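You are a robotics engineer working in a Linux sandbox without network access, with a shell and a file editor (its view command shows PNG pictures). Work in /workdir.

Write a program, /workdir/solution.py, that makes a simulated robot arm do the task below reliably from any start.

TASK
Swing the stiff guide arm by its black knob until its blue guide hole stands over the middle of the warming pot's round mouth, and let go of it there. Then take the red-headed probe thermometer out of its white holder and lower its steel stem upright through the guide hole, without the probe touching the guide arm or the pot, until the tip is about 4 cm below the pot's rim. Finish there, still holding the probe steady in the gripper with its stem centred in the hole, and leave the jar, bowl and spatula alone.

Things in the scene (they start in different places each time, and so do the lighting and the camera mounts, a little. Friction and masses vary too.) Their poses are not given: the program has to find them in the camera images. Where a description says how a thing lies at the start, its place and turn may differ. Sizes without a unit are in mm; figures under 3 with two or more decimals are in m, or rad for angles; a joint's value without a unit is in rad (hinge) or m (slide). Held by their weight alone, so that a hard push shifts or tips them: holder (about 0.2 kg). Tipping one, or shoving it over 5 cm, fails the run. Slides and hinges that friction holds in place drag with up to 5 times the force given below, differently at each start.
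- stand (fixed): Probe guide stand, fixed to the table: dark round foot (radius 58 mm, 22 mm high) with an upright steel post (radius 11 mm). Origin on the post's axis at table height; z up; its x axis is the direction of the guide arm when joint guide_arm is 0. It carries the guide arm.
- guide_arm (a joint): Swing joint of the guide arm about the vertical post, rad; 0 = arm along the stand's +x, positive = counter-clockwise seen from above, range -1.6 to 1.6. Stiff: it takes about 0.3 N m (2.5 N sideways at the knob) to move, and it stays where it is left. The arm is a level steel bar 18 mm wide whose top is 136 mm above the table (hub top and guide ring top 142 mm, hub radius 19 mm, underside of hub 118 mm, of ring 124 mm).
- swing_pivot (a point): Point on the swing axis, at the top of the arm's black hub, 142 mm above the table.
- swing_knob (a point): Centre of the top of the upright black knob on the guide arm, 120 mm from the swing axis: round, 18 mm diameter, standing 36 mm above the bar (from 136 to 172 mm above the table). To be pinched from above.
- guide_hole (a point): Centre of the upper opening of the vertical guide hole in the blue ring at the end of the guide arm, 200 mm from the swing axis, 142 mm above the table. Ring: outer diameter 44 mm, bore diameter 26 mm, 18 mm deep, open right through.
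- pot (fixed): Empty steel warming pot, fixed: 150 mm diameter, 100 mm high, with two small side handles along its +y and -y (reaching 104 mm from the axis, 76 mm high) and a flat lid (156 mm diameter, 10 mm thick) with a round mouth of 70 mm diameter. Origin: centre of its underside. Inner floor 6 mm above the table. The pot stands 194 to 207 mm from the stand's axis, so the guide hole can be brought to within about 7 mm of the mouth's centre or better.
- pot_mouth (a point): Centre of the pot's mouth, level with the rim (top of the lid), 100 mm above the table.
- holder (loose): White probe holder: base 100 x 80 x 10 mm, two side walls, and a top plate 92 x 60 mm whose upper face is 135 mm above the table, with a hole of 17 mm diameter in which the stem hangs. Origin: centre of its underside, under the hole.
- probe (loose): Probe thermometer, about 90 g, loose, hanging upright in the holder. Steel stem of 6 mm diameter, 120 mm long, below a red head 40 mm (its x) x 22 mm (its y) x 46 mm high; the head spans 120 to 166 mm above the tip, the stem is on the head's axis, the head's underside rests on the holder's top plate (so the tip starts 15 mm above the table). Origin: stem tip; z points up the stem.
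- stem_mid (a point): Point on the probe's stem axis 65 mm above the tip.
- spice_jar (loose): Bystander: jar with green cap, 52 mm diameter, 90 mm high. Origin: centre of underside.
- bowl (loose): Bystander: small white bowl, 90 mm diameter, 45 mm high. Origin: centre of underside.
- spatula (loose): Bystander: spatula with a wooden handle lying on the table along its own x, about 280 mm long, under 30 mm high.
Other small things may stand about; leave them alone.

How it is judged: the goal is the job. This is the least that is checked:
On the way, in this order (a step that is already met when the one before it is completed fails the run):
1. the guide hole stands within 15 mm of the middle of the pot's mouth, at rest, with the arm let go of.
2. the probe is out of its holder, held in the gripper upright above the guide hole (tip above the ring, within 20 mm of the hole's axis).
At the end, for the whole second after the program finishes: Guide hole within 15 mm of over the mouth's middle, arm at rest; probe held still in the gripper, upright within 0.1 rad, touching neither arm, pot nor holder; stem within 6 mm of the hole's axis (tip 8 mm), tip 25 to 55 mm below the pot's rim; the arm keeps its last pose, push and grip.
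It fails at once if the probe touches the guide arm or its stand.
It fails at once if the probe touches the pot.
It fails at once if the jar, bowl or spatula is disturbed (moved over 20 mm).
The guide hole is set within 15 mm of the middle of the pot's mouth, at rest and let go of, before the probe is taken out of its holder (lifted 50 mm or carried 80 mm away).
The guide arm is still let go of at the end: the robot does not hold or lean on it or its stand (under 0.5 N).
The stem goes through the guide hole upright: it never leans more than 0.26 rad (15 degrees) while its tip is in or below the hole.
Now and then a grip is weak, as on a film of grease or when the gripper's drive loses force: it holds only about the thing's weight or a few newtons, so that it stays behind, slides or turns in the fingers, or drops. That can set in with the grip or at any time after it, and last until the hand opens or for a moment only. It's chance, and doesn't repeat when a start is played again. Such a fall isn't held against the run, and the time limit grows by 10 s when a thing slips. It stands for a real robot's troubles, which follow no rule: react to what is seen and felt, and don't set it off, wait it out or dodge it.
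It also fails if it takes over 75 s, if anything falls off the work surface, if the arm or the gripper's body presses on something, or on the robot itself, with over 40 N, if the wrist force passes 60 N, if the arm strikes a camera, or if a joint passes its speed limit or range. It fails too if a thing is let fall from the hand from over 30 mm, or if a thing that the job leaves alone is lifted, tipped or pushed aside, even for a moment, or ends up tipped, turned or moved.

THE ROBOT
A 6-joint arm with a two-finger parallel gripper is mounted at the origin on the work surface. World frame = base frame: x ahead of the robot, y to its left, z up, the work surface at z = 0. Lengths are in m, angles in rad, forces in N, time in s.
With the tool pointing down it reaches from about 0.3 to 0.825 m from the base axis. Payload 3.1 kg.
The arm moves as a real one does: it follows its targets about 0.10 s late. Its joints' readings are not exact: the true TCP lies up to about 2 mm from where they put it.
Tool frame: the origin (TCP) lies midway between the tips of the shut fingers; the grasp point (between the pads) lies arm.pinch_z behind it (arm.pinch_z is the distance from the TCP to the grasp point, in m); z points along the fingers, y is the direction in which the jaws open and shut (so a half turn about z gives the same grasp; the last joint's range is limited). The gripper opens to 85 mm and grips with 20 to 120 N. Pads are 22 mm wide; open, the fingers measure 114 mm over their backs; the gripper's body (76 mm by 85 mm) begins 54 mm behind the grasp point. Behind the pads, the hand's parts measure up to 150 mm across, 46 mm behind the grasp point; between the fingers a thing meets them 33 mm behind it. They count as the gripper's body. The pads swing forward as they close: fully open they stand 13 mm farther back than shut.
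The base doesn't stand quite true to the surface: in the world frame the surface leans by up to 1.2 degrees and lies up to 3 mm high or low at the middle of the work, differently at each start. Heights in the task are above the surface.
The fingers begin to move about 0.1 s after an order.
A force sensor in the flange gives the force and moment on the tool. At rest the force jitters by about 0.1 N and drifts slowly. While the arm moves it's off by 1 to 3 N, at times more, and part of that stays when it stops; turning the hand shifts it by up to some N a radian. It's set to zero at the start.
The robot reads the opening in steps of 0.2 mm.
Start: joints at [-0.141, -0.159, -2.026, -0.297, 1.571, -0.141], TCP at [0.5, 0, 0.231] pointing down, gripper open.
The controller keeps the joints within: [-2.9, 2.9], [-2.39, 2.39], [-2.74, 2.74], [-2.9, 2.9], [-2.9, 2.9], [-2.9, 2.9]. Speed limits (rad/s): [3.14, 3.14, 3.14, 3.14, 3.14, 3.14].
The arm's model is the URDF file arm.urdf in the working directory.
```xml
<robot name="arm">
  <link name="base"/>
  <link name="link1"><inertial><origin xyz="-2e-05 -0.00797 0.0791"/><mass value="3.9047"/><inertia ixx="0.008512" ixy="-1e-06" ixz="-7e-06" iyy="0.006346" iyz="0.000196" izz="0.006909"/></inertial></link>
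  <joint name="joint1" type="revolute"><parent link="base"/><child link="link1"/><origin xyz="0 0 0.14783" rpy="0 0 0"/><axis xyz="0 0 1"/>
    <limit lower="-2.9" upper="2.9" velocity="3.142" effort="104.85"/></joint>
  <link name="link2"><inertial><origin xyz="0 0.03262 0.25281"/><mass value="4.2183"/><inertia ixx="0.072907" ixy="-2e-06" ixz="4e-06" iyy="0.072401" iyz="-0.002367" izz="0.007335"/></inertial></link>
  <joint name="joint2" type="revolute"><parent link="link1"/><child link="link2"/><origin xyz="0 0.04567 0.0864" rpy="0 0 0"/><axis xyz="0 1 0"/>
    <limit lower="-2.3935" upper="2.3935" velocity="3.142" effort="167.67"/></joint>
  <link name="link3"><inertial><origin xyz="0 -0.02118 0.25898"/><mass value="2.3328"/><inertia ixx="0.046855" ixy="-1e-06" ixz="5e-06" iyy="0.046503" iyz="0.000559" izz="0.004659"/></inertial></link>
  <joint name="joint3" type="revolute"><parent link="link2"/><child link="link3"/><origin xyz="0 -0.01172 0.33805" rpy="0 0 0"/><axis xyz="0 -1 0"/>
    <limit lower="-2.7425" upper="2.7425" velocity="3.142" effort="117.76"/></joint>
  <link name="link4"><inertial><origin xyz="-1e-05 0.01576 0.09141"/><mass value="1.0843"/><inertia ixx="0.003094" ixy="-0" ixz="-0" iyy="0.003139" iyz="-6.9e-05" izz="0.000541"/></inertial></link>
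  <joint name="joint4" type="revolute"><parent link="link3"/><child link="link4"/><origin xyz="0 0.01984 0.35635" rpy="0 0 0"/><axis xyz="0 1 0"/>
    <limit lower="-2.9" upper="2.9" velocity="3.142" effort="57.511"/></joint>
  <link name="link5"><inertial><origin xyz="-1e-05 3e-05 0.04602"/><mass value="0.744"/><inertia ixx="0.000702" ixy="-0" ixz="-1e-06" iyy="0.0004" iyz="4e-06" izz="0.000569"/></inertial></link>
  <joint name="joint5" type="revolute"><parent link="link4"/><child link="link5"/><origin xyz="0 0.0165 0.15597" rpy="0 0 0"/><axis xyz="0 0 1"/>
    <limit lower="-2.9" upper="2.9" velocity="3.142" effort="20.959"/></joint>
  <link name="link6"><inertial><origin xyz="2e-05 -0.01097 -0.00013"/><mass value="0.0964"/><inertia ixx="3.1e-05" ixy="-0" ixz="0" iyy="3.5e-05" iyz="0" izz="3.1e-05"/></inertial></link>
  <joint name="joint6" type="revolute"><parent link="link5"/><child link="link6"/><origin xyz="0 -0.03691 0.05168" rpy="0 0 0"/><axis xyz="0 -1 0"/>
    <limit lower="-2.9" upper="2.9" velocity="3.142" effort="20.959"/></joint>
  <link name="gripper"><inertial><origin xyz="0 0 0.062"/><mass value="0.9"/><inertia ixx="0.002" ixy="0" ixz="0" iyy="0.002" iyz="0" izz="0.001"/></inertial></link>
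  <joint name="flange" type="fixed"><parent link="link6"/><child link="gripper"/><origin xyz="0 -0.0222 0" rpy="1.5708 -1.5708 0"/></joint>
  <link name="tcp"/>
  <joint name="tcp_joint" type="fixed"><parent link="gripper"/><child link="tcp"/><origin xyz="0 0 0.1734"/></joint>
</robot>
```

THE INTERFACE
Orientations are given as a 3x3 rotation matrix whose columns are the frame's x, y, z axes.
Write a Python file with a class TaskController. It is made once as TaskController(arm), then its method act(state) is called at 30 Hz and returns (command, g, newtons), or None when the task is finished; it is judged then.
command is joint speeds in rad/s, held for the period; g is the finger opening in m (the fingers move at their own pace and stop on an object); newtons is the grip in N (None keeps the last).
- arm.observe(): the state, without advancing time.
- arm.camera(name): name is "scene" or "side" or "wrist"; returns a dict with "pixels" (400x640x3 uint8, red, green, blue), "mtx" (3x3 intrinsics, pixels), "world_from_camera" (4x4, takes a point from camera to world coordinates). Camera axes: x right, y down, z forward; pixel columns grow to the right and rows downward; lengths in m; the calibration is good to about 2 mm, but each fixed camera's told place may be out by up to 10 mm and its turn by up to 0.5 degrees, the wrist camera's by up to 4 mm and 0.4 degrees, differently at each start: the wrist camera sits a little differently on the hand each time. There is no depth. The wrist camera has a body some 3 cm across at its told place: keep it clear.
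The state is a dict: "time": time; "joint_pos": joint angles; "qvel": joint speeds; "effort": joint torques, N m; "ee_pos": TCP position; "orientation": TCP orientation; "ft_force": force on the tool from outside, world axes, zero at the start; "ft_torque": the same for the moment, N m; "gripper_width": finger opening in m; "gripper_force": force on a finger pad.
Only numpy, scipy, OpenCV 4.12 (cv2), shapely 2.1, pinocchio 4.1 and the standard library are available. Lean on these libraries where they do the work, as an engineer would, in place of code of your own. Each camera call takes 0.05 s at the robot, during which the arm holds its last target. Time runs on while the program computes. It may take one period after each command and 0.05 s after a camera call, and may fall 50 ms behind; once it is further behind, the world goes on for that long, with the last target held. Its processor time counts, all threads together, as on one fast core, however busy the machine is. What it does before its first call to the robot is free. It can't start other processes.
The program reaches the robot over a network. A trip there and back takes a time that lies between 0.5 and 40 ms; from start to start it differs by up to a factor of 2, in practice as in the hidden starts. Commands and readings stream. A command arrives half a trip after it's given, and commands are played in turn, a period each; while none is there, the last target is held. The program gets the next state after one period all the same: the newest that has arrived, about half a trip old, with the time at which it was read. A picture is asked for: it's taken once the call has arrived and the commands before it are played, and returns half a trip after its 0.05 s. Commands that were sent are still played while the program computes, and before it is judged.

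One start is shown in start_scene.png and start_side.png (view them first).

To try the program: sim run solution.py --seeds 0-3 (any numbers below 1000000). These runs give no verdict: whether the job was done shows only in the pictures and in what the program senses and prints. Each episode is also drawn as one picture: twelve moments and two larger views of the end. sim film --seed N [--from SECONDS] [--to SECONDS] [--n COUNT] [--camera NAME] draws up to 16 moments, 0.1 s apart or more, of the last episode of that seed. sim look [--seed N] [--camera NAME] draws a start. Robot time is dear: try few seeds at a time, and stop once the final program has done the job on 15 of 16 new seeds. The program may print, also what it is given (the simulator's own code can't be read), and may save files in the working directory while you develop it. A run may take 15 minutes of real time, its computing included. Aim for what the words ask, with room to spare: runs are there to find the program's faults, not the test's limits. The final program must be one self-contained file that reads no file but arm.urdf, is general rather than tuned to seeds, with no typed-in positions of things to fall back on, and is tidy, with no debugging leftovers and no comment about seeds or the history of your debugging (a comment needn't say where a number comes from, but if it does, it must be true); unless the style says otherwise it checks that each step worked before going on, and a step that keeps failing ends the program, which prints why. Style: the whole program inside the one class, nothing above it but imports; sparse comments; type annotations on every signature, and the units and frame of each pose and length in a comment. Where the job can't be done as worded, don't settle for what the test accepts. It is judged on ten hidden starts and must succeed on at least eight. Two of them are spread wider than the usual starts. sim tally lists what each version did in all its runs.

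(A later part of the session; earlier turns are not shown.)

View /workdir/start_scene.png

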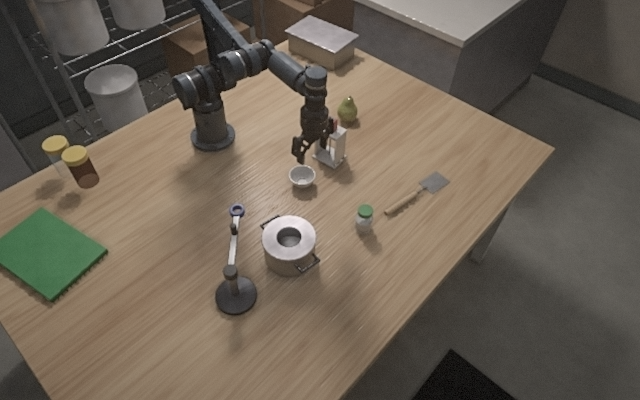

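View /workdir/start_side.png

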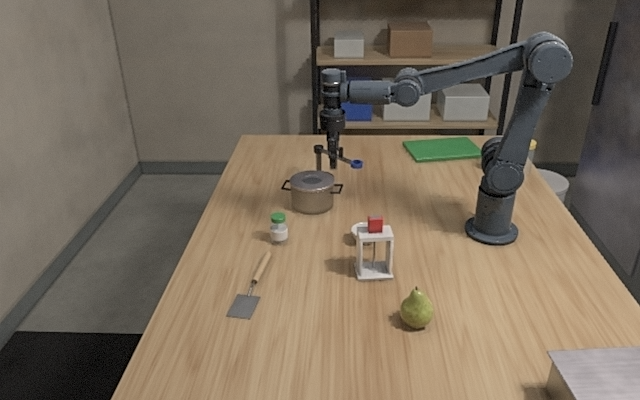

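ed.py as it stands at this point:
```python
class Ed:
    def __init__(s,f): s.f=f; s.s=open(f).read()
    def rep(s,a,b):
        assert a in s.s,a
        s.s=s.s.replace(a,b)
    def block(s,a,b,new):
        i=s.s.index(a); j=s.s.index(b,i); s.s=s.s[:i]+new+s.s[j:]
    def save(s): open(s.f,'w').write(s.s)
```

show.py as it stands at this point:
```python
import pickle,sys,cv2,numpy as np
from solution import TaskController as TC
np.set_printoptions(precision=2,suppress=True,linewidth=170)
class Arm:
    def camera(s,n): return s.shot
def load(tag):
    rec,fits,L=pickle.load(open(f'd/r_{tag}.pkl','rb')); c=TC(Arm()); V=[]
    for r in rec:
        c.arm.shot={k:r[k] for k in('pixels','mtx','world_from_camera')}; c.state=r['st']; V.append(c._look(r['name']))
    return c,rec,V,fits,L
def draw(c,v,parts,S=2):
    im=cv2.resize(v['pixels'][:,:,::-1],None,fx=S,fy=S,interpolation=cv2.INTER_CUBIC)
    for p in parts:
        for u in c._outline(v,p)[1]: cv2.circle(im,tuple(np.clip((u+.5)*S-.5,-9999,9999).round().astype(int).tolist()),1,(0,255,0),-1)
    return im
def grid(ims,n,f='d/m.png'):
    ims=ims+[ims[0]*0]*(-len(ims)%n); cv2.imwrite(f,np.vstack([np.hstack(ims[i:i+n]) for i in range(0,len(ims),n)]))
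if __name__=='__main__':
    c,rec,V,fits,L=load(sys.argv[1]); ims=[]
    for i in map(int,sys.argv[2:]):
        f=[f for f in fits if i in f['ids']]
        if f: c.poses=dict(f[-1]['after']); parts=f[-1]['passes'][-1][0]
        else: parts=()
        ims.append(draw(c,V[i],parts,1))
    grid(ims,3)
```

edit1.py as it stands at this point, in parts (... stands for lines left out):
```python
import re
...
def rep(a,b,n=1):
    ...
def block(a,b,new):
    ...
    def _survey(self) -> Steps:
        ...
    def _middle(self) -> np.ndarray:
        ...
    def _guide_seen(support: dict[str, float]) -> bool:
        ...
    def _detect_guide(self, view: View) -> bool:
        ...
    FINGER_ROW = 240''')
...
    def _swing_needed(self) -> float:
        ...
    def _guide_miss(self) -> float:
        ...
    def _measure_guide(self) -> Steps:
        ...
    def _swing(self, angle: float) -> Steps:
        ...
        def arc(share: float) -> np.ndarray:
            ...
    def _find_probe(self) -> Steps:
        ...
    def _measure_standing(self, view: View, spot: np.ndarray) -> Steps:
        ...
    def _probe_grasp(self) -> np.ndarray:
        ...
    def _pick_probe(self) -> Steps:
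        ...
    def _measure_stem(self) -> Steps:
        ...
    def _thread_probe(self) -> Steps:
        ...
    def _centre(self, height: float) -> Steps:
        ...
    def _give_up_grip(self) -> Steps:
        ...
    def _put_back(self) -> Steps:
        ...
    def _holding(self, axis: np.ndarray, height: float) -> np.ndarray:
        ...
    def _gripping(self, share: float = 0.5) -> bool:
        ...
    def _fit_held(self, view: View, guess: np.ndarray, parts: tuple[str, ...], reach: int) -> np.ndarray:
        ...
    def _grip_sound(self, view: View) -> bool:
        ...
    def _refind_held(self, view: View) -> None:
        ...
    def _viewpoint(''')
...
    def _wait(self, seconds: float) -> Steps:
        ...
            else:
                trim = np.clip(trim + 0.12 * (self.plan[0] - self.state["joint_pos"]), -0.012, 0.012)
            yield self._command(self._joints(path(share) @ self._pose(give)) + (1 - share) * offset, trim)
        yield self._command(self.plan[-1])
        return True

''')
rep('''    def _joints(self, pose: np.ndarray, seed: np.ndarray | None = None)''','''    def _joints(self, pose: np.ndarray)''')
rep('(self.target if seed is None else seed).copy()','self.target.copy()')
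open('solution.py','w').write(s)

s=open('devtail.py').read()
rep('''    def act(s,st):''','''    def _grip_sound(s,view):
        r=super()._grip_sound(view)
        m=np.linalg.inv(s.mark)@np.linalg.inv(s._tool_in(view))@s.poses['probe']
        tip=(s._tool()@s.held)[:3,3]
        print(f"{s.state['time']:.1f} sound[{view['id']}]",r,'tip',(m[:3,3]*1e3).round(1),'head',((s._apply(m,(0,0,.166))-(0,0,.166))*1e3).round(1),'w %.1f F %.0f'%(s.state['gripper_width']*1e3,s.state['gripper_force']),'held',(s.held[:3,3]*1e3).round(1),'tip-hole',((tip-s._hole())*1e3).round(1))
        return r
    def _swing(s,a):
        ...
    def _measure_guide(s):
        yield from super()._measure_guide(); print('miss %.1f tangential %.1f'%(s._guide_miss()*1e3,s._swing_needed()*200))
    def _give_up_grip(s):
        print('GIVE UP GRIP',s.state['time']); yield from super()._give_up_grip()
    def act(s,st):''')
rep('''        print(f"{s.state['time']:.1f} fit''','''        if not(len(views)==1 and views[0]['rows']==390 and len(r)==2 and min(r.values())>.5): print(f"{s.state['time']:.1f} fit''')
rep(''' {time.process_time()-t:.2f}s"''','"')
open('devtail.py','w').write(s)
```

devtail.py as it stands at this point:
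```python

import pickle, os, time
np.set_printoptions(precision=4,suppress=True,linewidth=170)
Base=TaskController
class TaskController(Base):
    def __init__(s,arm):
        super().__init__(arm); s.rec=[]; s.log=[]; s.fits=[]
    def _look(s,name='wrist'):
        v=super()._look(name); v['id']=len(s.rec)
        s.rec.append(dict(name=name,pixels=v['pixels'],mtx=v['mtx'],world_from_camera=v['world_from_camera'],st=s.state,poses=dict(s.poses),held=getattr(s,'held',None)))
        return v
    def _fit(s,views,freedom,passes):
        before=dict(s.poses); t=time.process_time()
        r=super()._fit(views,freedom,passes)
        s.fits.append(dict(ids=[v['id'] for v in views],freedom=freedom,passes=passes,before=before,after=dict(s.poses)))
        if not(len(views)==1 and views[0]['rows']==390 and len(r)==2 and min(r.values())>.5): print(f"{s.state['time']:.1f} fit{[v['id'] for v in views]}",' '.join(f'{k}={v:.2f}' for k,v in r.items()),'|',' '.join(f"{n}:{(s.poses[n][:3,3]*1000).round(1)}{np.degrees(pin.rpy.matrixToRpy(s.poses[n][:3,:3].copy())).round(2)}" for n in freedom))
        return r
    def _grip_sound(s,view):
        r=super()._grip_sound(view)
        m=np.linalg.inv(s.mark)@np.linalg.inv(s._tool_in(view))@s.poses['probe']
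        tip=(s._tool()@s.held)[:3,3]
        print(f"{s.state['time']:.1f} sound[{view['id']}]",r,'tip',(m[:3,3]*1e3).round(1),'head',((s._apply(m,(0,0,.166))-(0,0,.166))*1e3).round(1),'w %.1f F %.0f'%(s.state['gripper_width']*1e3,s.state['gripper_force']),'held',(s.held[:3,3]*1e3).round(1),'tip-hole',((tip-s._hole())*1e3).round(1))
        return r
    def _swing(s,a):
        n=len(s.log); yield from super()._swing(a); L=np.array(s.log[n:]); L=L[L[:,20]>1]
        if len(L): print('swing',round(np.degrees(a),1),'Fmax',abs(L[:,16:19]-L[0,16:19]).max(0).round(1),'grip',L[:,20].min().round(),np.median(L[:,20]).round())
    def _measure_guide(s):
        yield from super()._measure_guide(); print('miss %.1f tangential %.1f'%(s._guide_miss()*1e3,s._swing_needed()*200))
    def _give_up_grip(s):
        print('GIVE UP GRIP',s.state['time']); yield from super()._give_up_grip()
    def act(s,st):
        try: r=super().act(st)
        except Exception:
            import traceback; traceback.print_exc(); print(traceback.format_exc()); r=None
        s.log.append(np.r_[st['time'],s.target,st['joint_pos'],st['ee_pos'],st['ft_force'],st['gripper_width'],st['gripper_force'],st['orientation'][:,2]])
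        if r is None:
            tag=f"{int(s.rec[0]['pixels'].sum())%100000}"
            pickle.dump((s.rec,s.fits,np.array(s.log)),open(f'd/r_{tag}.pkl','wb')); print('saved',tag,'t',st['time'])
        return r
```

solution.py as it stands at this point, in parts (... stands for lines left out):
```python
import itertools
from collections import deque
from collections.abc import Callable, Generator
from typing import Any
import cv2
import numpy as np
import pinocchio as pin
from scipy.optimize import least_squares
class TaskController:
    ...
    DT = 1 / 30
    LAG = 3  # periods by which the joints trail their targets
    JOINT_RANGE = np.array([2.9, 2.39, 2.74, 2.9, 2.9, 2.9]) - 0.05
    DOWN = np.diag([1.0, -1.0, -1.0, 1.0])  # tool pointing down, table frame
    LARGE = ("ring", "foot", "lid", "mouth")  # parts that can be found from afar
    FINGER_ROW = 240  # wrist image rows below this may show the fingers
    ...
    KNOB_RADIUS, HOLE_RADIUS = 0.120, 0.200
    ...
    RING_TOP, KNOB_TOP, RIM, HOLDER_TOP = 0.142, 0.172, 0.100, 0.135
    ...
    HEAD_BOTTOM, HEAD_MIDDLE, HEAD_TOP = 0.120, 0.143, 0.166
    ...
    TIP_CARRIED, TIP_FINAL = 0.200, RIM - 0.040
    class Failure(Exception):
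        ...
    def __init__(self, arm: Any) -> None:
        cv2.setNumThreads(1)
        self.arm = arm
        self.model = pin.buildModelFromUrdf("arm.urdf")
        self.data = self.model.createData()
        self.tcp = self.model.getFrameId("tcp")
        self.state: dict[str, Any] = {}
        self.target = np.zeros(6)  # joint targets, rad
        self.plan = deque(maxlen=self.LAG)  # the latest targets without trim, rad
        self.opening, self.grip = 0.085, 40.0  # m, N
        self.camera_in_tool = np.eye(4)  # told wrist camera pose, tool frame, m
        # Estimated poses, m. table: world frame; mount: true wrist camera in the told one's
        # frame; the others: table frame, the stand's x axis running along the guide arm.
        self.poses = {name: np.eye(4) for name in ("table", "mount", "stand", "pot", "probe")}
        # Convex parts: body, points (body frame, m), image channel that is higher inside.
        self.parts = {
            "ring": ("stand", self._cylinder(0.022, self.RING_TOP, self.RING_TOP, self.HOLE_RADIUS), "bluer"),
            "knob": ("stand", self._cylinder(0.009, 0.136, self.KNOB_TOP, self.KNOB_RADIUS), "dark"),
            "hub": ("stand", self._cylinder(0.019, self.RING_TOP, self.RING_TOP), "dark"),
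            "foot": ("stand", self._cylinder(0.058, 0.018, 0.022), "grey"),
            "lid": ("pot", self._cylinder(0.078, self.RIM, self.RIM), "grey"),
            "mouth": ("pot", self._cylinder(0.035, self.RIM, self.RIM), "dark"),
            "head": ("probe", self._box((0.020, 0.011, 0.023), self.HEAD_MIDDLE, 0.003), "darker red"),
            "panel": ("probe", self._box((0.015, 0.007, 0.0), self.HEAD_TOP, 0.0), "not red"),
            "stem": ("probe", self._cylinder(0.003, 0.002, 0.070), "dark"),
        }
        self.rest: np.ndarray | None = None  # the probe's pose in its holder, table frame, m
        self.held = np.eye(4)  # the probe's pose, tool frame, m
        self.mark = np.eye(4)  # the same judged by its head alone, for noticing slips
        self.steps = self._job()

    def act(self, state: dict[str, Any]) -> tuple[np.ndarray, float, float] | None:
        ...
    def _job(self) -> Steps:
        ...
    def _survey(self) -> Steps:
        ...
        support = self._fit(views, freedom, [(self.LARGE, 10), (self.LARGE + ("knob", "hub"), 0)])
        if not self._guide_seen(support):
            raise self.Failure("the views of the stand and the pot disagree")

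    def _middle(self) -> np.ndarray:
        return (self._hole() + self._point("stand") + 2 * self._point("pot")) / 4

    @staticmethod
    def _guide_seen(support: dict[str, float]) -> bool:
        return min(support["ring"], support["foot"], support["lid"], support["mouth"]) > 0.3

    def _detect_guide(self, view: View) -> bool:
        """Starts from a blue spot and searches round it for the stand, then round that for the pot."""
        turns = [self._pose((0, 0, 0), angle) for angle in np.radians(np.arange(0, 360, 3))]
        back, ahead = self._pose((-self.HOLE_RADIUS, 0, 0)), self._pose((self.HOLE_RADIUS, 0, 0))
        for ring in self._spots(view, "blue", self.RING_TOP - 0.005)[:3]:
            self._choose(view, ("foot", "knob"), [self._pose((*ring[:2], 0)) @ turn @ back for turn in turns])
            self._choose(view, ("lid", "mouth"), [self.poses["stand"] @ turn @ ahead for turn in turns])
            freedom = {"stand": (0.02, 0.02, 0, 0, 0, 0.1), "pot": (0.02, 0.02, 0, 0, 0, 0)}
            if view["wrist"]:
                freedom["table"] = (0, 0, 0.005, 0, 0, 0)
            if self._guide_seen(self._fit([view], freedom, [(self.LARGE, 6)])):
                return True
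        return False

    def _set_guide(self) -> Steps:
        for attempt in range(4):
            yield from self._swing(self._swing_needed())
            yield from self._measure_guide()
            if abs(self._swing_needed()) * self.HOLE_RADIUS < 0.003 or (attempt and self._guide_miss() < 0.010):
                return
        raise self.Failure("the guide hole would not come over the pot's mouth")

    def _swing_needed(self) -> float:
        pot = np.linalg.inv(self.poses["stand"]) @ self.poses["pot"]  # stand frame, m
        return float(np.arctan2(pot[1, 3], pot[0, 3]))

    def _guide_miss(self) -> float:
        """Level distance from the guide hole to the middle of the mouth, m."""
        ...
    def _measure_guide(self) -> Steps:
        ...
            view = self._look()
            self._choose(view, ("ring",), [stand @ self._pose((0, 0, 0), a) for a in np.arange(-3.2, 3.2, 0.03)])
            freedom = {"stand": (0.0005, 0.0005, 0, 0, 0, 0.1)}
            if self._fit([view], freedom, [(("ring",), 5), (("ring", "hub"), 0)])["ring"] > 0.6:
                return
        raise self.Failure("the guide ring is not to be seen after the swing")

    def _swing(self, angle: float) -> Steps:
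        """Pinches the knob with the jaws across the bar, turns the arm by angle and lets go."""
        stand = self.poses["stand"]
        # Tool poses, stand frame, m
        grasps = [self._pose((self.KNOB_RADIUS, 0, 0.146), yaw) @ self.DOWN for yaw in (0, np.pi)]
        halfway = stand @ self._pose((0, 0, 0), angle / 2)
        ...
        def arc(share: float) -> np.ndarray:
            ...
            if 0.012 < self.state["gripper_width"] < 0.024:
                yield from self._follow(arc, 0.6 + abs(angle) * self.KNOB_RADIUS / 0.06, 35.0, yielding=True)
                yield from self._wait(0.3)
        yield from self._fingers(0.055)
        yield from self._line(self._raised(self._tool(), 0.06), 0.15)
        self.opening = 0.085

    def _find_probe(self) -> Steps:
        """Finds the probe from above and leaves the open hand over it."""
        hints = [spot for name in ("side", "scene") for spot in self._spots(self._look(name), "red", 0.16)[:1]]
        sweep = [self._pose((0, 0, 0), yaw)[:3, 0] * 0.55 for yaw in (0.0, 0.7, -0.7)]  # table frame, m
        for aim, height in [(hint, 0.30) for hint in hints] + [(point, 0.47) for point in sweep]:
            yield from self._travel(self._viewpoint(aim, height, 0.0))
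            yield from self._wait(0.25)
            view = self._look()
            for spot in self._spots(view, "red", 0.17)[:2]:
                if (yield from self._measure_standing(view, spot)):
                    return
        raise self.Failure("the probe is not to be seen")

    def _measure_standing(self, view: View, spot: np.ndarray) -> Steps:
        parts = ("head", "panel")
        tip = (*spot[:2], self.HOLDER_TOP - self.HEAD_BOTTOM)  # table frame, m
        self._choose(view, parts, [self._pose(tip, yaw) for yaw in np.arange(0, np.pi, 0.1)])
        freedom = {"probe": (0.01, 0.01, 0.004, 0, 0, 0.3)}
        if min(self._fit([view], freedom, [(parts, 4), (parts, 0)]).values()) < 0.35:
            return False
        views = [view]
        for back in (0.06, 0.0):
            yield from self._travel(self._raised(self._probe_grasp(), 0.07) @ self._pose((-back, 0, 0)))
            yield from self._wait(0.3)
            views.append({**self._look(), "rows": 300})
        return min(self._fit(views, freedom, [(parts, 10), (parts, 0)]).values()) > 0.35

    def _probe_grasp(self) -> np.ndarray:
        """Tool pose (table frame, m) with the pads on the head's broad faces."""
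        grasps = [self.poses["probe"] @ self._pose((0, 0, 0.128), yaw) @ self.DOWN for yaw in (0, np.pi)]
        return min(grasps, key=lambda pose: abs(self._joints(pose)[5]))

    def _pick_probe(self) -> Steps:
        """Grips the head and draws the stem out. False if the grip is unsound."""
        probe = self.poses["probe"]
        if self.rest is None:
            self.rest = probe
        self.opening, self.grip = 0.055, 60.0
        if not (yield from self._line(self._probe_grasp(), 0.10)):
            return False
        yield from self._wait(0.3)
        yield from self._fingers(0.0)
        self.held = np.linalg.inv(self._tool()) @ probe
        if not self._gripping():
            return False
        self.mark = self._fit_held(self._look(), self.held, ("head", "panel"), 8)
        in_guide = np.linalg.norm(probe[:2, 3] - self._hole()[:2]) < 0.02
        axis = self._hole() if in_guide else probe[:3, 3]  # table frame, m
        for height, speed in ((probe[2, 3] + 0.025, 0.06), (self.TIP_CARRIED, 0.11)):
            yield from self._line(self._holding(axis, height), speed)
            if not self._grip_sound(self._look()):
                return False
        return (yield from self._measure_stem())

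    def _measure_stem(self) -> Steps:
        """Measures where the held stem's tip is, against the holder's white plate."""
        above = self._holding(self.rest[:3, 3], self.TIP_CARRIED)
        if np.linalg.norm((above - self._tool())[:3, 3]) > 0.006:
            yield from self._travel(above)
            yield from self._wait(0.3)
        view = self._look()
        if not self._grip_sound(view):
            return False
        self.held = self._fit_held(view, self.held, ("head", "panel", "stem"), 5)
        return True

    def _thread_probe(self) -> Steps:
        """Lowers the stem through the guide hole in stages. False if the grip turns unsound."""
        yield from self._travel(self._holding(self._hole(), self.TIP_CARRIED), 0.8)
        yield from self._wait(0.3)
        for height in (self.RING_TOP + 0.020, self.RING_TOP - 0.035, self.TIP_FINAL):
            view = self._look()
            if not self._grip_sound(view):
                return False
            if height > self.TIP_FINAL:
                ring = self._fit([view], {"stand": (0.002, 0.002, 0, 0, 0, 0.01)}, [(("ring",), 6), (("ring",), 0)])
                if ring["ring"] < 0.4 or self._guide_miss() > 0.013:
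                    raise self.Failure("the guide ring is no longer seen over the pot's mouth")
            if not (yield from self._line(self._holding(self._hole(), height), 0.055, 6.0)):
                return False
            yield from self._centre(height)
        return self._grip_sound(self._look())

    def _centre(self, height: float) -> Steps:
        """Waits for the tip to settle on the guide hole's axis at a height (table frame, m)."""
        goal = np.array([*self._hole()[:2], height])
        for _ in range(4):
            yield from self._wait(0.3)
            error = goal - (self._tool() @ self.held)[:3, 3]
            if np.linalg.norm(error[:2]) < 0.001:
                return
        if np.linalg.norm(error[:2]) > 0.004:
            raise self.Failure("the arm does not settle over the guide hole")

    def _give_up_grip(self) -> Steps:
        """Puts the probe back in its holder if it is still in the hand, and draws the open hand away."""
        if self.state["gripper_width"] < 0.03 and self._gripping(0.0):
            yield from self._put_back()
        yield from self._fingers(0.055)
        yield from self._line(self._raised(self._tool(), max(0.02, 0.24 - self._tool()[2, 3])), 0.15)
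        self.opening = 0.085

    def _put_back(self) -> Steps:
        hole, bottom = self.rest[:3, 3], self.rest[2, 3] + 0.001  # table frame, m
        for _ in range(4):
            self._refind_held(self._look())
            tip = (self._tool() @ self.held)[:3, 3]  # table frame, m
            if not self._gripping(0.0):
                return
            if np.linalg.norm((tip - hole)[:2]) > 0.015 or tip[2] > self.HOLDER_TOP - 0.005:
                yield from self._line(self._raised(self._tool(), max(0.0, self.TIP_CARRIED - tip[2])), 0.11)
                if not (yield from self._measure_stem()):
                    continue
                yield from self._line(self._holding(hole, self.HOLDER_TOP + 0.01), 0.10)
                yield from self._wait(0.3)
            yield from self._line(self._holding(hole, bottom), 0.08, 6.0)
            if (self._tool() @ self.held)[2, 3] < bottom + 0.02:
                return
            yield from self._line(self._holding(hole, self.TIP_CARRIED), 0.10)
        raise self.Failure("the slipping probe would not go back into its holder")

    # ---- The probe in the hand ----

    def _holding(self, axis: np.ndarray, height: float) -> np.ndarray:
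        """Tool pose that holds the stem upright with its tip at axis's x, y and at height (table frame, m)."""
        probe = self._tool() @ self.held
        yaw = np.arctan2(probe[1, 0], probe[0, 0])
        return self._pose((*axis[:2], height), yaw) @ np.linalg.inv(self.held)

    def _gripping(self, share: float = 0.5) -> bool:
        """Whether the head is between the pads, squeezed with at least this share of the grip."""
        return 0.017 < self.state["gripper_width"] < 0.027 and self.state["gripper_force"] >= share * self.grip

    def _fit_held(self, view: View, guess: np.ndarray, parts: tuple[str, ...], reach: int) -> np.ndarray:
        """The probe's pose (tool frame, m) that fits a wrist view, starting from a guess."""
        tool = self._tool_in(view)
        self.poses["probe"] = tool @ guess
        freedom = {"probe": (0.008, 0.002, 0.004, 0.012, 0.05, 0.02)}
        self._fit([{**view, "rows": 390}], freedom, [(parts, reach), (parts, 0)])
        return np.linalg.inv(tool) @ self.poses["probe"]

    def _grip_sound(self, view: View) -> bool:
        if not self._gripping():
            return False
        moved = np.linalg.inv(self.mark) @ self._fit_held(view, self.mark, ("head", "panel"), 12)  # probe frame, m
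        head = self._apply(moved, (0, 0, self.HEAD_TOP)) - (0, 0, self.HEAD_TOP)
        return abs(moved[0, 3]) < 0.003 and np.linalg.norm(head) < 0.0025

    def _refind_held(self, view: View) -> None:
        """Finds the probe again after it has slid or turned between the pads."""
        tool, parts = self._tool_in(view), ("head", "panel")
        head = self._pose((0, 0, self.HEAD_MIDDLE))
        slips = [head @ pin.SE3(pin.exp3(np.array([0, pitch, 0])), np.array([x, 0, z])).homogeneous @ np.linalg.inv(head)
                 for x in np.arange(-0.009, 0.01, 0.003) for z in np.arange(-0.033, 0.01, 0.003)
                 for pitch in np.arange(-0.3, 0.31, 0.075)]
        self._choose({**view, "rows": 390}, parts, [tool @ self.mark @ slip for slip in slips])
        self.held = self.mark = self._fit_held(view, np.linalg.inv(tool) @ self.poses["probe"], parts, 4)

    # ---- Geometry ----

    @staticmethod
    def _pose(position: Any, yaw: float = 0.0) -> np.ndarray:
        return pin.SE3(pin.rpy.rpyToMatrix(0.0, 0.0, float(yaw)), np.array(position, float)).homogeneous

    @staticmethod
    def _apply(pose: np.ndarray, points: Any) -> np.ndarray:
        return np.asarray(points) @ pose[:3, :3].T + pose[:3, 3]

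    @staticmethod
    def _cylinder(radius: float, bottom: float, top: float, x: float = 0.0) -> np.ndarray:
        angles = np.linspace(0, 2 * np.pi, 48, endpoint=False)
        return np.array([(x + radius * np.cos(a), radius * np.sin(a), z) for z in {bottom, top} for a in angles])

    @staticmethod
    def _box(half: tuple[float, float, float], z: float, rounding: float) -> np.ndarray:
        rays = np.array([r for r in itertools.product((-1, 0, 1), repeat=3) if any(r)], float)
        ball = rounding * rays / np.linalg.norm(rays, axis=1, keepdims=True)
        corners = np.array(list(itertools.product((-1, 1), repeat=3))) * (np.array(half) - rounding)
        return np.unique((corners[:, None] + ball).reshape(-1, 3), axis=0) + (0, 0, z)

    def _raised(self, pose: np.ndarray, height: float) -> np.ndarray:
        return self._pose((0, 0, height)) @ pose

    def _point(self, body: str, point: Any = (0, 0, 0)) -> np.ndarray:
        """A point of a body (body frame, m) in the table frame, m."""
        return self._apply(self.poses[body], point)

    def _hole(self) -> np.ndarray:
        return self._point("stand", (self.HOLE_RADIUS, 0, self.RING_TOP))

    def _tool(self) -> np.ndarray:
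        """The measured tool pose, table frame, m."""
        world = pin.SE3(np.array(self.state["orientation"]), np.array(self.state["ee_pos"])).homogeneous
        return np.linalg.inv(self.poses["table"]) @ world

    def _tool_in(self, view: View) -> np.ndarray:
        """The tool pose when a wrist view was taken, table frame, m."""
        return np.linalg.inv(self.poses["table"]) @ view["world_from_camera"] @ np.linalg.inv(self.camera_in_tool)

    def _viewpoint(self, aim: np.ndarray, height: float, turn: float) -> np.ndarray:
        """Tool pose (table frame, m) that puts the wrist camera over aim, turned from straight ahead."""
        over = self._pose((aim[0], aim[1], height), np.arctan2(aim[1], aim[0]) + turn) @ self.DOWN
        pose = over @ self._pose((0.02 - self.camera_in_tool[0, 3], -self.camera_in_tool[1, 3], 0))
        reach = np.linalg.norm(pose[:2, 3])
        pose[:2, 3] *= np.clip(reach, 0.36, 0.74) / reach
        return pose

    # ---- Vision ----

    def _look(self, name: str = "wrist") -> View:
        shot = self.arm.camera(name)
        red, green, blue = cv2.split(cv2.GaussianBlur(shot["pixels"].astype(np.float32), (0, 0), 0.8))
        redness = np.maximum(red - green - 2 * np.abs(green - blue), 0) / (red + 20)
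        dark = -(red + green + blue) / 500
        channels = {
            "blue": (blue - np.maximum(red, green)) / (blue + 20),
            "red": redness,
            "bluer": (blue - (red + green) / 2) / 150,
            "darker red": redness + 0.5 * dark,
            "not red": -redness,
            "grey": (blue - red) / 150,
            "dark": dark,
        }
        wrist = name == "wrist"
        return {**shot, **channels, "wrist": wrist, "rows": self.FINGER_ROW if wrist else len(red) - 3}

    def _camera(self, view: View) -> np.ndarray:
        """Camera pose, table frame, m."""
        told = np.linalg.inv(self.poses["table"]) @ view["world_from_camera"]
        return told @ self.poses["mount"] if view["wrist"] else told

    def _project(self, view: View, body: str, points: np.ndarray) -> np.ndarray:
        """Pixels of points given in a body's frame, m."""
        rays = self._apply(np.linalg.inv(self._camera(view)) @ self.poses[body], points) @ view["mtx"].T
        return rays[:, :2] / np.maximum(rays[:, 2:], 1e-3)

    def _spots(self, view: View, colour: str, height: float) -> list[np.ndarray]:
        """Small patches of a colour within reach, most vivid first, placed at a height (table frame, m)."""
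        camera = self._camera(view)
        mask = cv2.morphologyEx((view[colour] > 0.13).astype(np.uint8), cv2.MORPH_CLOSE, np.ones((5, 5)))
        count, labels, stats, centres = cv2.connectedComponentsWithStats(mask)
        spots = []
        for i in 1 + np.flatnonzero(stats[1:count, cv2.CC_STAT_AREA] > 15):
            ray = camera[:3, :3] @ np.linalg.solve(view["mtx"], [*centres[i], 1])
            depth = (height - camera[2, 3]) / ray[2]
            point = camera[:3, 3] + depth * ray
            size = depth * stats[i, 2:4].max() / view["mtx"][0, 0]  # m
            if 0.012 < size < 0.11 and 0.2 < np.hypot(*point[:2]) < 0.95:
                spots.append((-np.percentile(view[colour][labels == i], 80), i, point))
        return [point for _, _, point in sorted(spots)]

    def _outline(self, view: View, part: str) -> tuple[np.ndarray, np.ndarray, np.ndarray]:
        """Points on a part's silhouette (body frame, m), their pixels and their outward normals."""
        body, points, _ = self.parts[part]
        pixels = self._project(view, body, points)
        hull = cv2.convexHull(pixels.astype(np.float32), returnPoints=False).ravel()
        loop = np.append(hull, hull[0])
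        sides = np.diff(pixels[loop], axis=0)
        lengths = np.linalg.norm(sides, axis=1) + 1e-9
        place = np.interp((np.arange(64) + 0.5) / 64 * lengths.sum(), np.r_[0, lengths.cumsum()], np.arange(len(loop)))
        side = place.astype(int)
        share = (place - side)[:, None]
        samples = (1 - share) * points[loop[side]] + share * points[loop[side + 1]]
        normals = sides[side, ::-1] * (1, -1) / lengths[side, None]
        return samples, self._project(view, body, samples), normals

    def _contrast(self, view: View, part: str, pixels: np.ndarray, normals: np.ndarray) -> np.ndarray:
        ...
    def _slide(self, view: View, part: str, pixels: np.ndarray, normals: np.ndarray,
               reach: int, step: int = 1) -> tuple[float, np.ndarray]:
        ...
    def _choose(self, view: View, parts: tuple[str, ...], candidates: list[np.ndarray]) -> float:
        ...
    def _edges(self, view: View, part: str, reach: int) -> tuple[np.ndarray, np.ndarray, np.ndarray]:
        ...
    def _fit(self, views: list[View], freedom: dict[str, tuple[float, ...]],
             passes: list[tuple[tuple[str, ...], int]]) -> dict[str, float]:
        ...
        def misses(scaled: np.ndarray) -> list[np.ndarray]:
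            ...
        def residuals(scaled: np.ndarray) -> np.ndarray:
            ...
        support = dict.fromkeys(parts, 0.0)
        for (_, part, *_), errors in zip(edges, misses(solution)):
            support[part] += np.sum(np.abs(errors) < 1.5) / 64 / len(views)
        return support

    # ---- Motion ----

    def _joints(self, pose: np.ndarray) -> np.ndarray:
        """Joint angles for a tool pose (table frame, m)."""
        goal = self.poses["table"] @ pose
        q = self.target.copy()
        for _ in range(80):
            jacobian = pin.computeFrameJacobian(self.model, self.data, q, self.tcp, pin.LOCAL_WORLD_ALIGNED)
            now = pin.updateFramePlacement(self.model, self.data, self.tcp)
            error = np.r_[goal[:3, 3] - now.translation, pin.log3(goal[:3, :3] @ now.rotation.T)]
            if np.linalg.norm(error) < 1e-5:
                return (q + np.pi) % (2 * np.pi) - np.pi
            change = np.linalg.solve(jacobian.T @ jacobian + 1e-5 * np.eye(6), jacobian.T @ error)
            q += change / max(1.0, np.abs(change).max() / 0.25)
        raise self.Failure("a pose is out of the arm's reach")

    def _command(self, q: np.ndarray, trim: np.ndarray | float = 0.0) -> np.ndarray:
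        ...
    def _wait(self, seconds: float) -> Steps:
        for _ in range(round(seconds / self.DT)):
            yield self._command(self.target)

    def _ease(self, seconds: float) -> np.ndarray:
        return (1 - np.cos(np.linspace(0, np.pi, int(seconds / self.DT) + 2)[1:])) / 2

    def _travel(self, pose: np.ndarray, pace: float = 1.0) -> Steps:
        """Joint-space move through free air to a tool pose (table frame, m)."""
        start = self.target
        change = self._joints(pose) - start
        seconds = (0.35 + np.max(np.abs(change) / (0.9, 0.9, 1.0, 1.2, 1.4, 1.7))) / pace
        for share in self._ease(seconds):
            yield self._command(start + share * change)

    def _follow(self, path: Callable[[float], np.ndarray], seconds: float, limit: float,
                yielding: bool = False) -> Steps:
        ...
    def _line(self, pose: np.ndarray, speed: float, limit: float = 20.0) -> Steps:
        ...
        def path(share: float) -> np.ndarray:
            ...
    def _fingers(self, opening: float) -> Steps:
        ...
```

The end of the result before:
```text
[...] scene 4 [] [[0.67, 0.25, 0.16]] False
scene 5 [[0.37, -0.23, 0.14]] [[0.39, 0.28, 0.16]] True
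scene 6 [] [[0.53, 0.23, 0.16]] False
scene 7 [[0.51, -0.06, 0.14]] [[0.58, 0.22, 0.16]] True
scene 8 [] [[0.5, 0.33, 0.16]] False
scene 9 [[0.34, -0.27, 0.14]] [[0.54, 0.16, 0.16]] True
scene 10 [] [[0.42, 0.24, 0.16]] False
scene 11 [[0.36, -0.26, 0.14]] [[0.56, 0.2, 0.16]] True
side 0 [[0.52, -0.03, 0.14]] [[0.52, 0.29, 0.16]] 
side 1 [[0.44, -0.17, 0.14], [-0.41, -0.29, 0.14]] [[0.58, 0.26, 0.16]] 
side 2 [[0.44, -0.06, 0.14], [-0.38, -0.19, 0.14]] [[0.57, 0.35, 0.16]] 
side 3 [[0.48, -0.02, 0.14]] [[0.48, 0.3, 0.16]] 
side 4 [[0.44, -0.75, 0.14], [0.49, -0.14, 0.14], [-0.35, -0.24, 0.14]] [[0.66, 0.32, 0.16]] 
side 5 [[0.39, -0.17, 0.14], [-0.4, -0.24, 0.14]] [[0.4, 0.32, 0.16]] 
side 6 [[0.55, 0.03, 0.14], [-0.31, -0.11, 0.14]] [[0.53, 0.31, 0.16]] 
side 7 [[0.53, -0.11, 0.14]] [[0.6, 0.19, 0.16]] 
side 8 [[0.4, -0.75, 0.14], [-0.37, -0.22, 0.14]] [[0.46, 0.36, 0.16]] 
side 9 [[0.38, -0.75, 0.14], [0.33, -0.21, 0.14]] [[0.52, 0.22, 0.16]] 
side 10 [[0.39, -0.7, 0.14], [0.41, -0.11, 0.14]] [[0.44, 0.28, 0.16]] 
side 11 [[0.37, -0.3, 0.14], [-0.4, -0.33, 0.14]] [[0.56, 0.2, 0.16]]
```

```bash
cd /workdir; cat > edit3.py <<'E'
from ed import Ed
e=Ed('solution.py')
e.rep('(0.015, 0.007, 0.0)','(0.015, 0.0068, 0.0)')
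e.rep('''            "stem": ("probe", self._cylinder(0.003, 0.002, 0.070), "dark"),
''','''            "tip": ("probe", self._cylinder(0.003, 0.002, 0.070), "dark"),
            "stem": ("probe", self._cylinder(0.003, 0.002, self.HEAD_BOTTOM), "grey"),
''')
e.rep('''        self.mark = np.eye(4)  # the same judged by its head alone, for noticing slips
''','''        self.mark = np.zeros((0, 2))  # where the held probe last showed in the wrist image, pixels
        self.width = 0.0  # the head's width between the pads, m
        self.crosswise = False  # the stem lies across the fingers, as after a pick from the table
''')
e.rep('''for ring in self._spots(view, "blue", self.RING_TOP - 0.005)[:3]:''','''for ring in self._spots(view, "blue", self.RING_TOP - 0.005)[:6]:''')
e.block('    def _find_probe','    # ---- Geometry','''    def _find_probe(self) -> Steps:
        """Finds the probe, standing or lying, and leaves the open hand over it."""
        hints = [spot for name in ("side", "scene") for spot in self._spots(self._look(name), "red", 0.16)[:1]]
        if self.rest is not None:
            hints = [self.rest[:3, 3]]
        aims = [(hint + self._hole()) / 2 for hint in hints]  # table frame, m
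        aims += [reach * self._pose((0, 0, 0), yaw)[:3, 0] for reach in (0.68, 0.42) for yaw in (0.5, -0.3)]
        for aim in aims:
            yield from self._travel(self._viewpoint(aim, 0.40, 0.0))
            yield from self._wait(0.2)
            first = self._look()
            for spot in self._spots(first, "red", 0.16)[:1]:
                aside = np.copysign(0.05, np.cross(self._camera(first)[:3, 3], spot)[2])  # m
                yield from self._travel(self._viewpoint(spot, 0.29, 0.0) @ self._pose((0, -aside, 0)))
                yield from self._wait(0.25)
                second = self._look()
                head = self._triangulate(first, spot, second)
                if head is None:
                    continue
                self.crosswise = bool(head[2] < self.HOLDER_TOP)
                if (yield from (self._measure_lying if self.crosswise else self._measure_standing)(second, head)):
                    return
        raise self.Failure("the probe is not to be seen")

    def _measure_standing(self, view: View, head: np.ndarray) -> Steps:
        parts = ("head", "panel")
        tip = (*head[:2], self.HOLDER_TOP - self.HEAD_BOTTOM)  # table frame, m
        self._choose(view, parts, [self._pose(tip, yaw) for yaw in np.arange(0, np.pi, 0.1)])
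        freedom = {"probe": (0.01, 0.01, 0.004, 0, 0, 0.3)}
        self._fit([view], freedom, [(parts, 5), (parts, 0)])
        views = [view]
        for back in (0.06, 0.0):
            yield from self._travel(self._raised(self._probe_grasp(), 0.07) @ self._pose((-back, 0, 0)))
            yield from self._wait(0.3)
            views.append({**self._look(), "rows": 300})
        return min(self._fit(views, freedom, [(parts, 12), (parts, 0)]).values()) > 0.35

    def _measure_lying(self, view: View, head: np.ndarray) -> Steps:
        parts = ("head", "stem")
        floor = self.RIM if head[2] > self.RIM - 0.02 else 0.0  # m
        level = self._pitched(np.pi / 2)
        self._choose(view, parts, [
            self._pose((*head[:2], floor + half), yaw) @ level @ self._pose((0, 0, -self.HEAD_MIDDLE), roll)
            for yaw in np.arange(0, 2 * np.pi, 0.04) for half, roll in ((0.020, 0.0), (0.011, np.pi / 2))])
        freedom = {"probe": (0.01, 0.01, 0.01, 0.06, 0.06, 0.01)}
        self._fit([view], {"probe": (0.004, 0.004, 0.01, 0.02, 0.02, 0)}, [(parts, 5)])
        views = [view]
        for side in (0.05, -0.05):
            yield from self._travel(self._raised(self._probe_grasp(), 0.22) @ self._pose((0, side, 0)))
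            yield from self._wait(0.3)
            views.append(self._look())
        return min(self._fit(views, freedom, [(parts, 8), (parts, 0)]).values()) > 0.3

    def _probe_grasp(self) -> np.ndarray:
        """Tool pose (table frame, m) for gripping the probe's head from above."""
        probe = self.poses["probe"]
        if self.crosswise:
            head = self._point("probe", (0, 0, self.HEAD_MIDDLE))
            grasp = self._pose((*head[:2], max(head[2] - 0.012, 0.005)), np.arctan2(-probe[1, 2], -probe[0, 2]))
            roll = self._joints(grasp @ self.DOWN)[5]
            # Beyond the last joint's range, the closing jaws turn the probe the rest of the way.
            return grasp @ self.DOWN @ self._pose((0, 0, 0), np.clip(roll, -2.78, 2.78) - roll)
        grasps = [probe @ self._pose((0, 0, 0.128), yaw) @ self.DOWN for yaw in (0, np.pi)]
        return min(grasps, key=lambda pose: abs(self._joints(pose)[5]))

    def _pick_probe(self) -> Steps:
        """Grips the head and lifts the probe clear, stem upright. False if the grip is unsound."""
        probe, grasp = self.poses["probe"], self._probe_grasp()
        if self.rest is None:
            self.rest = probe
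        self.width = 0.040 if abs(probe[2, 0]) < 0.7 and self.crosswise else 0.022
        self.opening, self.grip = self.width + 0.030, 60.0
        if self.crosswise:
            yield from self._travel(self._raised(grasp, 0.20))
            yield from self._wait(0.2)
        if not (yield from self._line(grasp, 0.10, 10.0)):
            return False
        yield from self._wait(0.3)
        yield from self._fingers(0.0)
        if not self._gripping():
            return False
        self.held = self._squared(np.linalg.inv(self._tool()) @ probe)
        self.mark = self._trace(self._look())
        return (yield from (self._turn_upright() if self.crosswise else self._draw_out()))

    def _draw_out(self) -> Steps:
        """Lifts a standing probe out of the holder, or out of the guide if it fell in there."""
        tip = (self._tool() @ self.held)[:3, 3]  # table frame, m
        axis = self._hole() if np.linalg.norm((tip - self._hole())[:2]) < 0.02 else tip
        for height, speed in ((tip[2] + 0.025, 0.06), (tip[2] + 0.155, 0.11)):
            if not (yield from self._line(self._holding(axis, height), speed)) or not self._grip_sound(self._look()):
                return False
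        return self._grip_sound((yield from self._measure_tip()))

    def _measure_tip(self) -> Steps:
        """Measures the held stem's tip against the holder's white plate, and returns the view."""
        yield from self._travel(self._holding(self.rest[:3, 3], self.TIP_CARRIED) @ self._pose((-0.008, 0, 0)))
        yield from self._wait(0.2)
        view = self._look()
        self._fit_held(view, ("head", "panel", "tip"), (0.008, 0.002, 0.003, 0.012, 0.05, 0.02))
        return view

    def _turn_upright(self) -> Steps:
        """Lifts a probe gripped crosswise and lays the hand level, so that the stem hangs down."""
        yield from self._line(self._raised(self._tool(), 0.02), 0.06)
        if not self._grip_sound(self._look()):
            return False
        yield from self._line(self._raised(self._tool(), 0.36 - self._tool()[2, 3]), 0.18)
        view = self._look()
        if not self._grip_sound(view):
            return False
        self._fit_held(view, ("head", "stem"), (0.002, 0.002, 0.003, 0.012, 0.012, 0.01))
        hole = self._hole()
        bearing = np.arctan2(hole[1], hole[0])
        level = self._pose((*hole[:2], 0.36), bearing) @ self._pitched(np.pi / 2)
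        yield from self._travel(level, seed=np.array([bearing, 0.0, -1.7, 1.4, -np.pi / 2, 0.0]))
        yield from self._wait(0.2)
        return True

    def _thread_probe(self) -> Steps:
        """Lowers the stem through the guide hole in stages. False if the grip turns unsound."""
        yield from self._travel(self._holding(self._hole(), self.TIP_CARRIED), 0.8)
        yield from self._wait(0.3)
        for height in (self.RING_TOP + 0.020, self.RING_TOP - 0.035, self.TIP_FINAL):
            view = self._look()
            if not self._grip_sound(view):
                return False
            if height > self.TIP_FINAL and not self.crosswise:
                ring = self._fit([view], {"stand": (0.002, 0.002, 0, 0, 0, 0.01)}, [(("ring",), 6), (("ring",), 0)])
                if ring["ring"] < 0.4 or self._guide_miss() > 0.013:
                    raise self.Failure("the guide ring is no longer seen over the pot's mouth")
            if not (yield from self._line(self._holding(self._hole(), height), 0.055, 7.0)):
                return False
            yield from self._settle()
        return self._grip_sound(self._look())

    def _settle(self) -> Steps:
        """Waits for the tip to come to rest on the guide hole's axis."""
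        for _ in range(5):
            yield from self._wait(0.3)
            error = np.linalg.norm(((self._tool() @ self.held)[:3, 3] - self._hole())[:2])  # m
            if error < 0.001:
                return
        if error > 0.004:
            raise self.Failure("the arm does not settle over the guide hole")

    def _give_up_grip(self) -> Steps:
        """Sets the probe down if it is still in the hand, and draws the open hand away."""
        if self._tool()[2, 2] > -0.7:
            raise self.Failure("the probe slipped again after being picked up from the table")
        if self._gripping(0.0) and self.crosswise:
            yield from self._line(self._raised(self._tool(), min(0.0, 0.010 - self._tool()[2, 3])), 0.08, 6.0)
        elif self._gripping(0.0):
            yield from self._put_back()
        yield from self._fingers(self.width + 0.030)
        yield from self._line(self._raised(self._tool(), max(0.02, 0.24 - self._tool()[2, 3])), 0.15)
        self.opening = 0.085

    def _put_back(self) -> Steps:
        hole, bottom = self.rest[:3, 3], self.rest[2, 3] + 0.001  # table frame, m
        for _ in range(3):
            self._refind_held(self._look())
            tip = (self._tool() @ self.held)[:3, 3]  # table frame, m
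            if np.linalg.norm((tip - hole)[:2]) < 0.015 and tip[2] < self.HOLDER_TOP - 0.005:
                yield from self._line(self._raised(self._tool(), min(0.0, bottom - tip[2])), 0.08, 7.0)
                return
            yield from self._line(self._raised(self._tool(), max(0.0, self.TIP_CARRIED - tip[2])), 0.11)
            view = yield from self._measure_tip()
            if not self._gripping(0.0):
                return
            if self._slid(view):
                continue
            yield from self._line(self._holding(hole, self.HOLDER_TOP + 0.012), 0.10)
            yield from self._wait(0.3)
            yield from self._line(self._holding(hole, bottom), 0.08, 7.0)
            if not self._gripping(0.0) or (self._tool() @ self.held)[2, 3] < bottom + 0.02:
                return
        raise self.Failure("the slipping probe would not go back into its holder")

    # ---- The probe in the hand ----

    def _holding(self, axis: np.ndarray, height: float) -> np.ndarray:
        """Tool pose that holds the stem upright with its tip at axis's x, y and at height (table frame, m)."""
        probe = self._tool() @ self.held
        yaw = np.arctan2(probe[1, 0], probe[0, 0])
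        return self._pose((*axis[:2], height), yaw) @ np.linalg.inv(self.held)

    def _squared(self, probe: np.ndarray) -> np.ndarray:
        """A probe pose (tool frame, m) once the pads have centred the head and laid its faces on theirs."""
        face = probe[:3, np.abs(probe[1, :2]).argmax()]
        turn = pin.Quaternion.FromTwoVectors(face.copy(), np.array([0.0, np.sign(face[1]), 0.0])).matrix()
        head = self._apply(probe, (0, 0, self.HEAD_MIDDLE)) * (1, 0, 1)
        return pin.SE3(turn @ probe[:3, :3], head).homogeneous @ self._pose((0, 0, -self.HEAD_MIDDLE))

    def _gripping(self, share: float = 0.5) -> bool:
        """Whether the head is between the pads, squeezed with at least this share of the grip."""
        return (abs(self.state["gripper_width"] - self.width) < 0.005
                and self.state["gripper_force"] >= share * self.grip)

    def _fit_held(self, view: View, parts: tuple[str, ...], freedom: tuple[float, ...]) -> None:
        """Refines the probe's pose in the hand, provided that all the parts are seen."""
        tool = self._tool_in(view)
        self.poses["probe"] = tool @ self.held
        if min(self._fit([{**view, "rows": 390}], {"probe": freedom}, [(parts, 6), (parts, 0)]).values()) > 0.3:
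            self.held = np.linalg.inv(tool) @ self.poses["probe"]

    def _trace(self, view: View) -> np.ndarray:
        """Pixels of the held head's outline: its top panel's, unless that faces away."""
        part = "head" if self.crosswise else "panel"
        self.poses["probe"] = self._tool_in(view) @ self.held
        support = self._fit([{**view, "rows": 390}], {"probe": (0.005, 0.005, 0.005, 0, 0, 0)},
                            [((part,), 16), ((part,), 0)])
        return self._project(view, "probe", self.parts[part][1]) * (1 if support[part] > 0.2 else np.nan)

    def _slid(self, view: View) -> bool:
        return not np.abs(self._trace(view) - self.mark).max() < (5.0 if self.crosswise else 1.5)

    def _grip_sound(self, view: View) -> bool:
        return self._gripping() and not self._slid(view)

    def _refind_held(self, view: View) -> None:
        """Finds the probe again after it has slid or turned between the pads."""
        tool, parts = self._tool_in(view), ("head", "panel")
        head = self._pose((0, 0, self.HEAD_MIDDLE))  # probe frame, m
        self._choose({**view, "rows": 390}, parts, [
            tool @ self.held @ head @ self._pose((x, 0, z)) @ self._pitched(pitch) @ np.linalg.inv(head)
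            for x in np.arange(-0.009, 0.01, 0.003) for z in np.arange(-0.033, 0.01, 0.003)
            for pitch in np.arange(-0.24, 0.25, 0.06)])
        self.held = np.linalg.inv(tool) @ self.poses["probe"]
        self._fit_held(view, parts, (0.008, 0.001, 0.004, 0.006, 0.05, 0.01))
        self.mark = self._trace(view)

''')
e.rep('''    @staticmethod
    def _apply(''','''    @staticmethod
    def _pitched(angle: float) -> np.ndarray:
        return pin.SE3(pin.rpy.rpyToMatrix(0.0, float(angle), 0.0), np.zeros(3)).homogeneous

    @staticmethod
    def _apply(''')
e.block('        mask = cv2.morph','    def _outline','''        spots = []
        for rank, level in enumerate((0.13, 0.05)):
            mask = cv2.morphologyEx((view[colour] > level).astype(np.uint8), cv2.MORPH_CLOSE, np.ones((5, 5)))
            count, labels, stats, centres = cv2.connectedComponentsWithStats(mask)
            for i in 1 + np.flatnonzero(stats[1:count, cv2.CC_STAT_AREA] > 15):
                ray = camera[:3, :3] @ np.linalg.solve(view["mtx"], [*centres[i], 1])
                depth = (height - camera[2, 3]) / ray[2]
                point = camera[:3, 3] + depth * ray
                size = depth * stats[i, 2:4].max() / view["mtx"][0, 0]  # m
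                if 0.012 < size < 0.11 and 0.2 < np.hypot(*point[:2]) < 0.95 and point[0] > 0:
                    spots.append((rank, -np.percentile(view[colour][labels == i], 80), i, point))
        return [spot[-1] for spot in sorted(spots)]

    def _triangulate(self, first: View, spot: np.ndarray, second: View) -> np.ndarray | None:
        """Where the line of sight to a red spot crosses one from the second view (table frame, m)."""
        eyes = self._camera(first)[:3, 3], self._camera(second)[:3, 3]
        for other in self._spots(second, "red", spot[2]):
            rays = spot - eyes[0], other - eyes[1]
            depths = np.linalg.lstsq(np.c_[rays[0], -rays[1]], eyes[1] - eyes[0], rcond=None)[0]
            points = [eye + depth * ray for eye, depth, ray in zip(eyes, depths, rays)]
            if np.linalg.norm(points[0] - points[1]) < 0.02 and -0.04 < points[1][2] < 0.23:
                return points[1]
        return None

''')
e.rep('''    def _joints(self, pose: np.ndarray)''','''    def _joints(self, pose: np.ndarray, seed: np.ndarray | None = None)''')
e.rep('q = self.target.copy()','q = (self.target if seed is None else seed).copy()')
e.rep('pace: float = 1.0)','pace: float = 1.0, seed: np.ndarray | None = None)')
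e.rep('self._joints(pose) - start','self._joints(pose, seed) - start')
e.rep('''        if min(self._fit([view], freedom, [(self.LARGE''','') if False else None
e.save()
e=Ed('devtail.py')
e.block('    def _grip_sound','    def _swing','''    def _slid(s,view):
        r=super()._slid(view); tip=(s._tool()@s.held)[:3,3]
        print(f"{s.state['time']:.1f} slid[{view['id']}]",r,'px %.2f'%abs(s._trace(view)-s.mark).max(),'w %.1f F %.0f'%(s.state['gripper_width']*1e3,s.state['gripper_force']),'held',(s.held[:3,3]*1e3).round(1),'tip-hole',((tip-s._hole())*1e3).round(1))
        return r
    def _triangulate(s,*a):
        r=super()._triangulate(*a); print('tri',r); return r
''')
e.rep("len(r)==2 and min(r.values())>.5","len(r)==1 and min(r.values())>.4")
e.rep("""        s.log.append(""","""        if r is not None: r=s.inject(r)
        s.log.append(""")
e.rep("    def act(s,st):","    def inject(s,r): return r\n    def act(s,st):")
e.save()
E
python3 edit3.py; cat > a5.py <<'E'
from show import *
D={t:load(t) for t in ['62478','70269','86668']}
ids={'62478':[12,13,14,16,18,20],'70269':[10,11,12,14,15,16,17],'86668':[10,11,12,13,14,16]}
for t,(c,rec,V,fits,L) in D.items():
    r=rec[ids[t][0]]; c.poses=dict(r['poses']); T=np.eye(4);T[:3,:3]=r['st']['orientation'];T[:3,3]=r['st']['ee_pos']; c.camera_in_tool=np.linalg.inv(T)@r['world_from_camera']
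    c.held=h0=c._squared(r['held']); print(h0[:3,3]*1e3,r['held'][:3,3]*1e3); m=c._trace(V[ids[t][0]])
    print([round(float(abs(c._trace(V[i])-m).max()),2) for i in ids[t]])
    for i in ids[t]:
        c.held=h0@c._pose((0.003,0,0.012)); c._refind_held(V[i]); print(((c.held-h0)[:3,3]*1e3).round(1),end='')
    print()
c,rec,V,fits,L=D['86668']; c.poses={k:np.eye(4) for k in c.poses}
for s in range(12):
    r=rec[0];c.arm.shot=dict(pixels=cv2.imread(f'd/look_{s}_scene.png')[:,:,::-1],mtx=r['mtx'],world_from_camera=r['world_from_camera']); v=c._look('scene')
    print(s,len(c._spots(v,'blue',.137)),c._detect_guide(v),c._hole())
E
python3 a5.py
```

```text
[  0.17   0.   127.73] [  0.17   0.16 127.73]
[0.0, 0.16, 0.24, 0.3, 0.19, 0.19]
[ 2.1  0.5 -5.6][ 1.7  0.6 -5.4][ 0.7  0.5 -4.7][ 0.7  0.5 -4.7][-5.2  0.5 -3.3][-4.6  0.4 -3.5]
[  1.02  -0.   126.61] [  1.02   0.09 126.61]
[0.0, 0.23, 0.33, 0.3, 0.2, 0.01, 0.3]
[ 3.1 -0.1 -0.1][ 2.4 -0.2 -0.1][ 2.3 -0.2  0.1][ 1.8 -0.2  0.2][ 2.  -0.2  0.2][ 1.6 -0.3  0.8][-6.  -0.4  1.7]
[  0.25   0.   126.66] [  0.25  -0.7  126.66]
[0.0, 0.06, 0.15, 0.14, 0.1, 0.2]
[ 0.8 -0.5 -1.4][-0.2 -0.5 -1.3][ 0.8 -0.5 -1.2][ 0.9 -0.5 -1.1][-0.  -0.5 -1.5][-0.1 -0.5 -1.5]
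0 1 True [ 0.53 -0.05  0.14]
1 2 True [ 0.45 -0.18  0.14]
2 3 True [ 0.45 -0.07  0.14]
3 3 True [ 0.47 -0.07  0.14]
4 1 True [ 0.49 -0.19  0.14]
5 2 True [ 0.37 -0.23  0.14]
6 1 True [ 0.55 -0.06  0.14]
7 2 True [ 0.51 -0.07  0.14]
8 3 True [ 0.39 -0.19  0.14]
9 3 True [ 0.35 -0.28  0.14]
10 0 False [ 0.35 -0.28  0.14]
11 3 True [ 0.36 -0.27  0.14]
```

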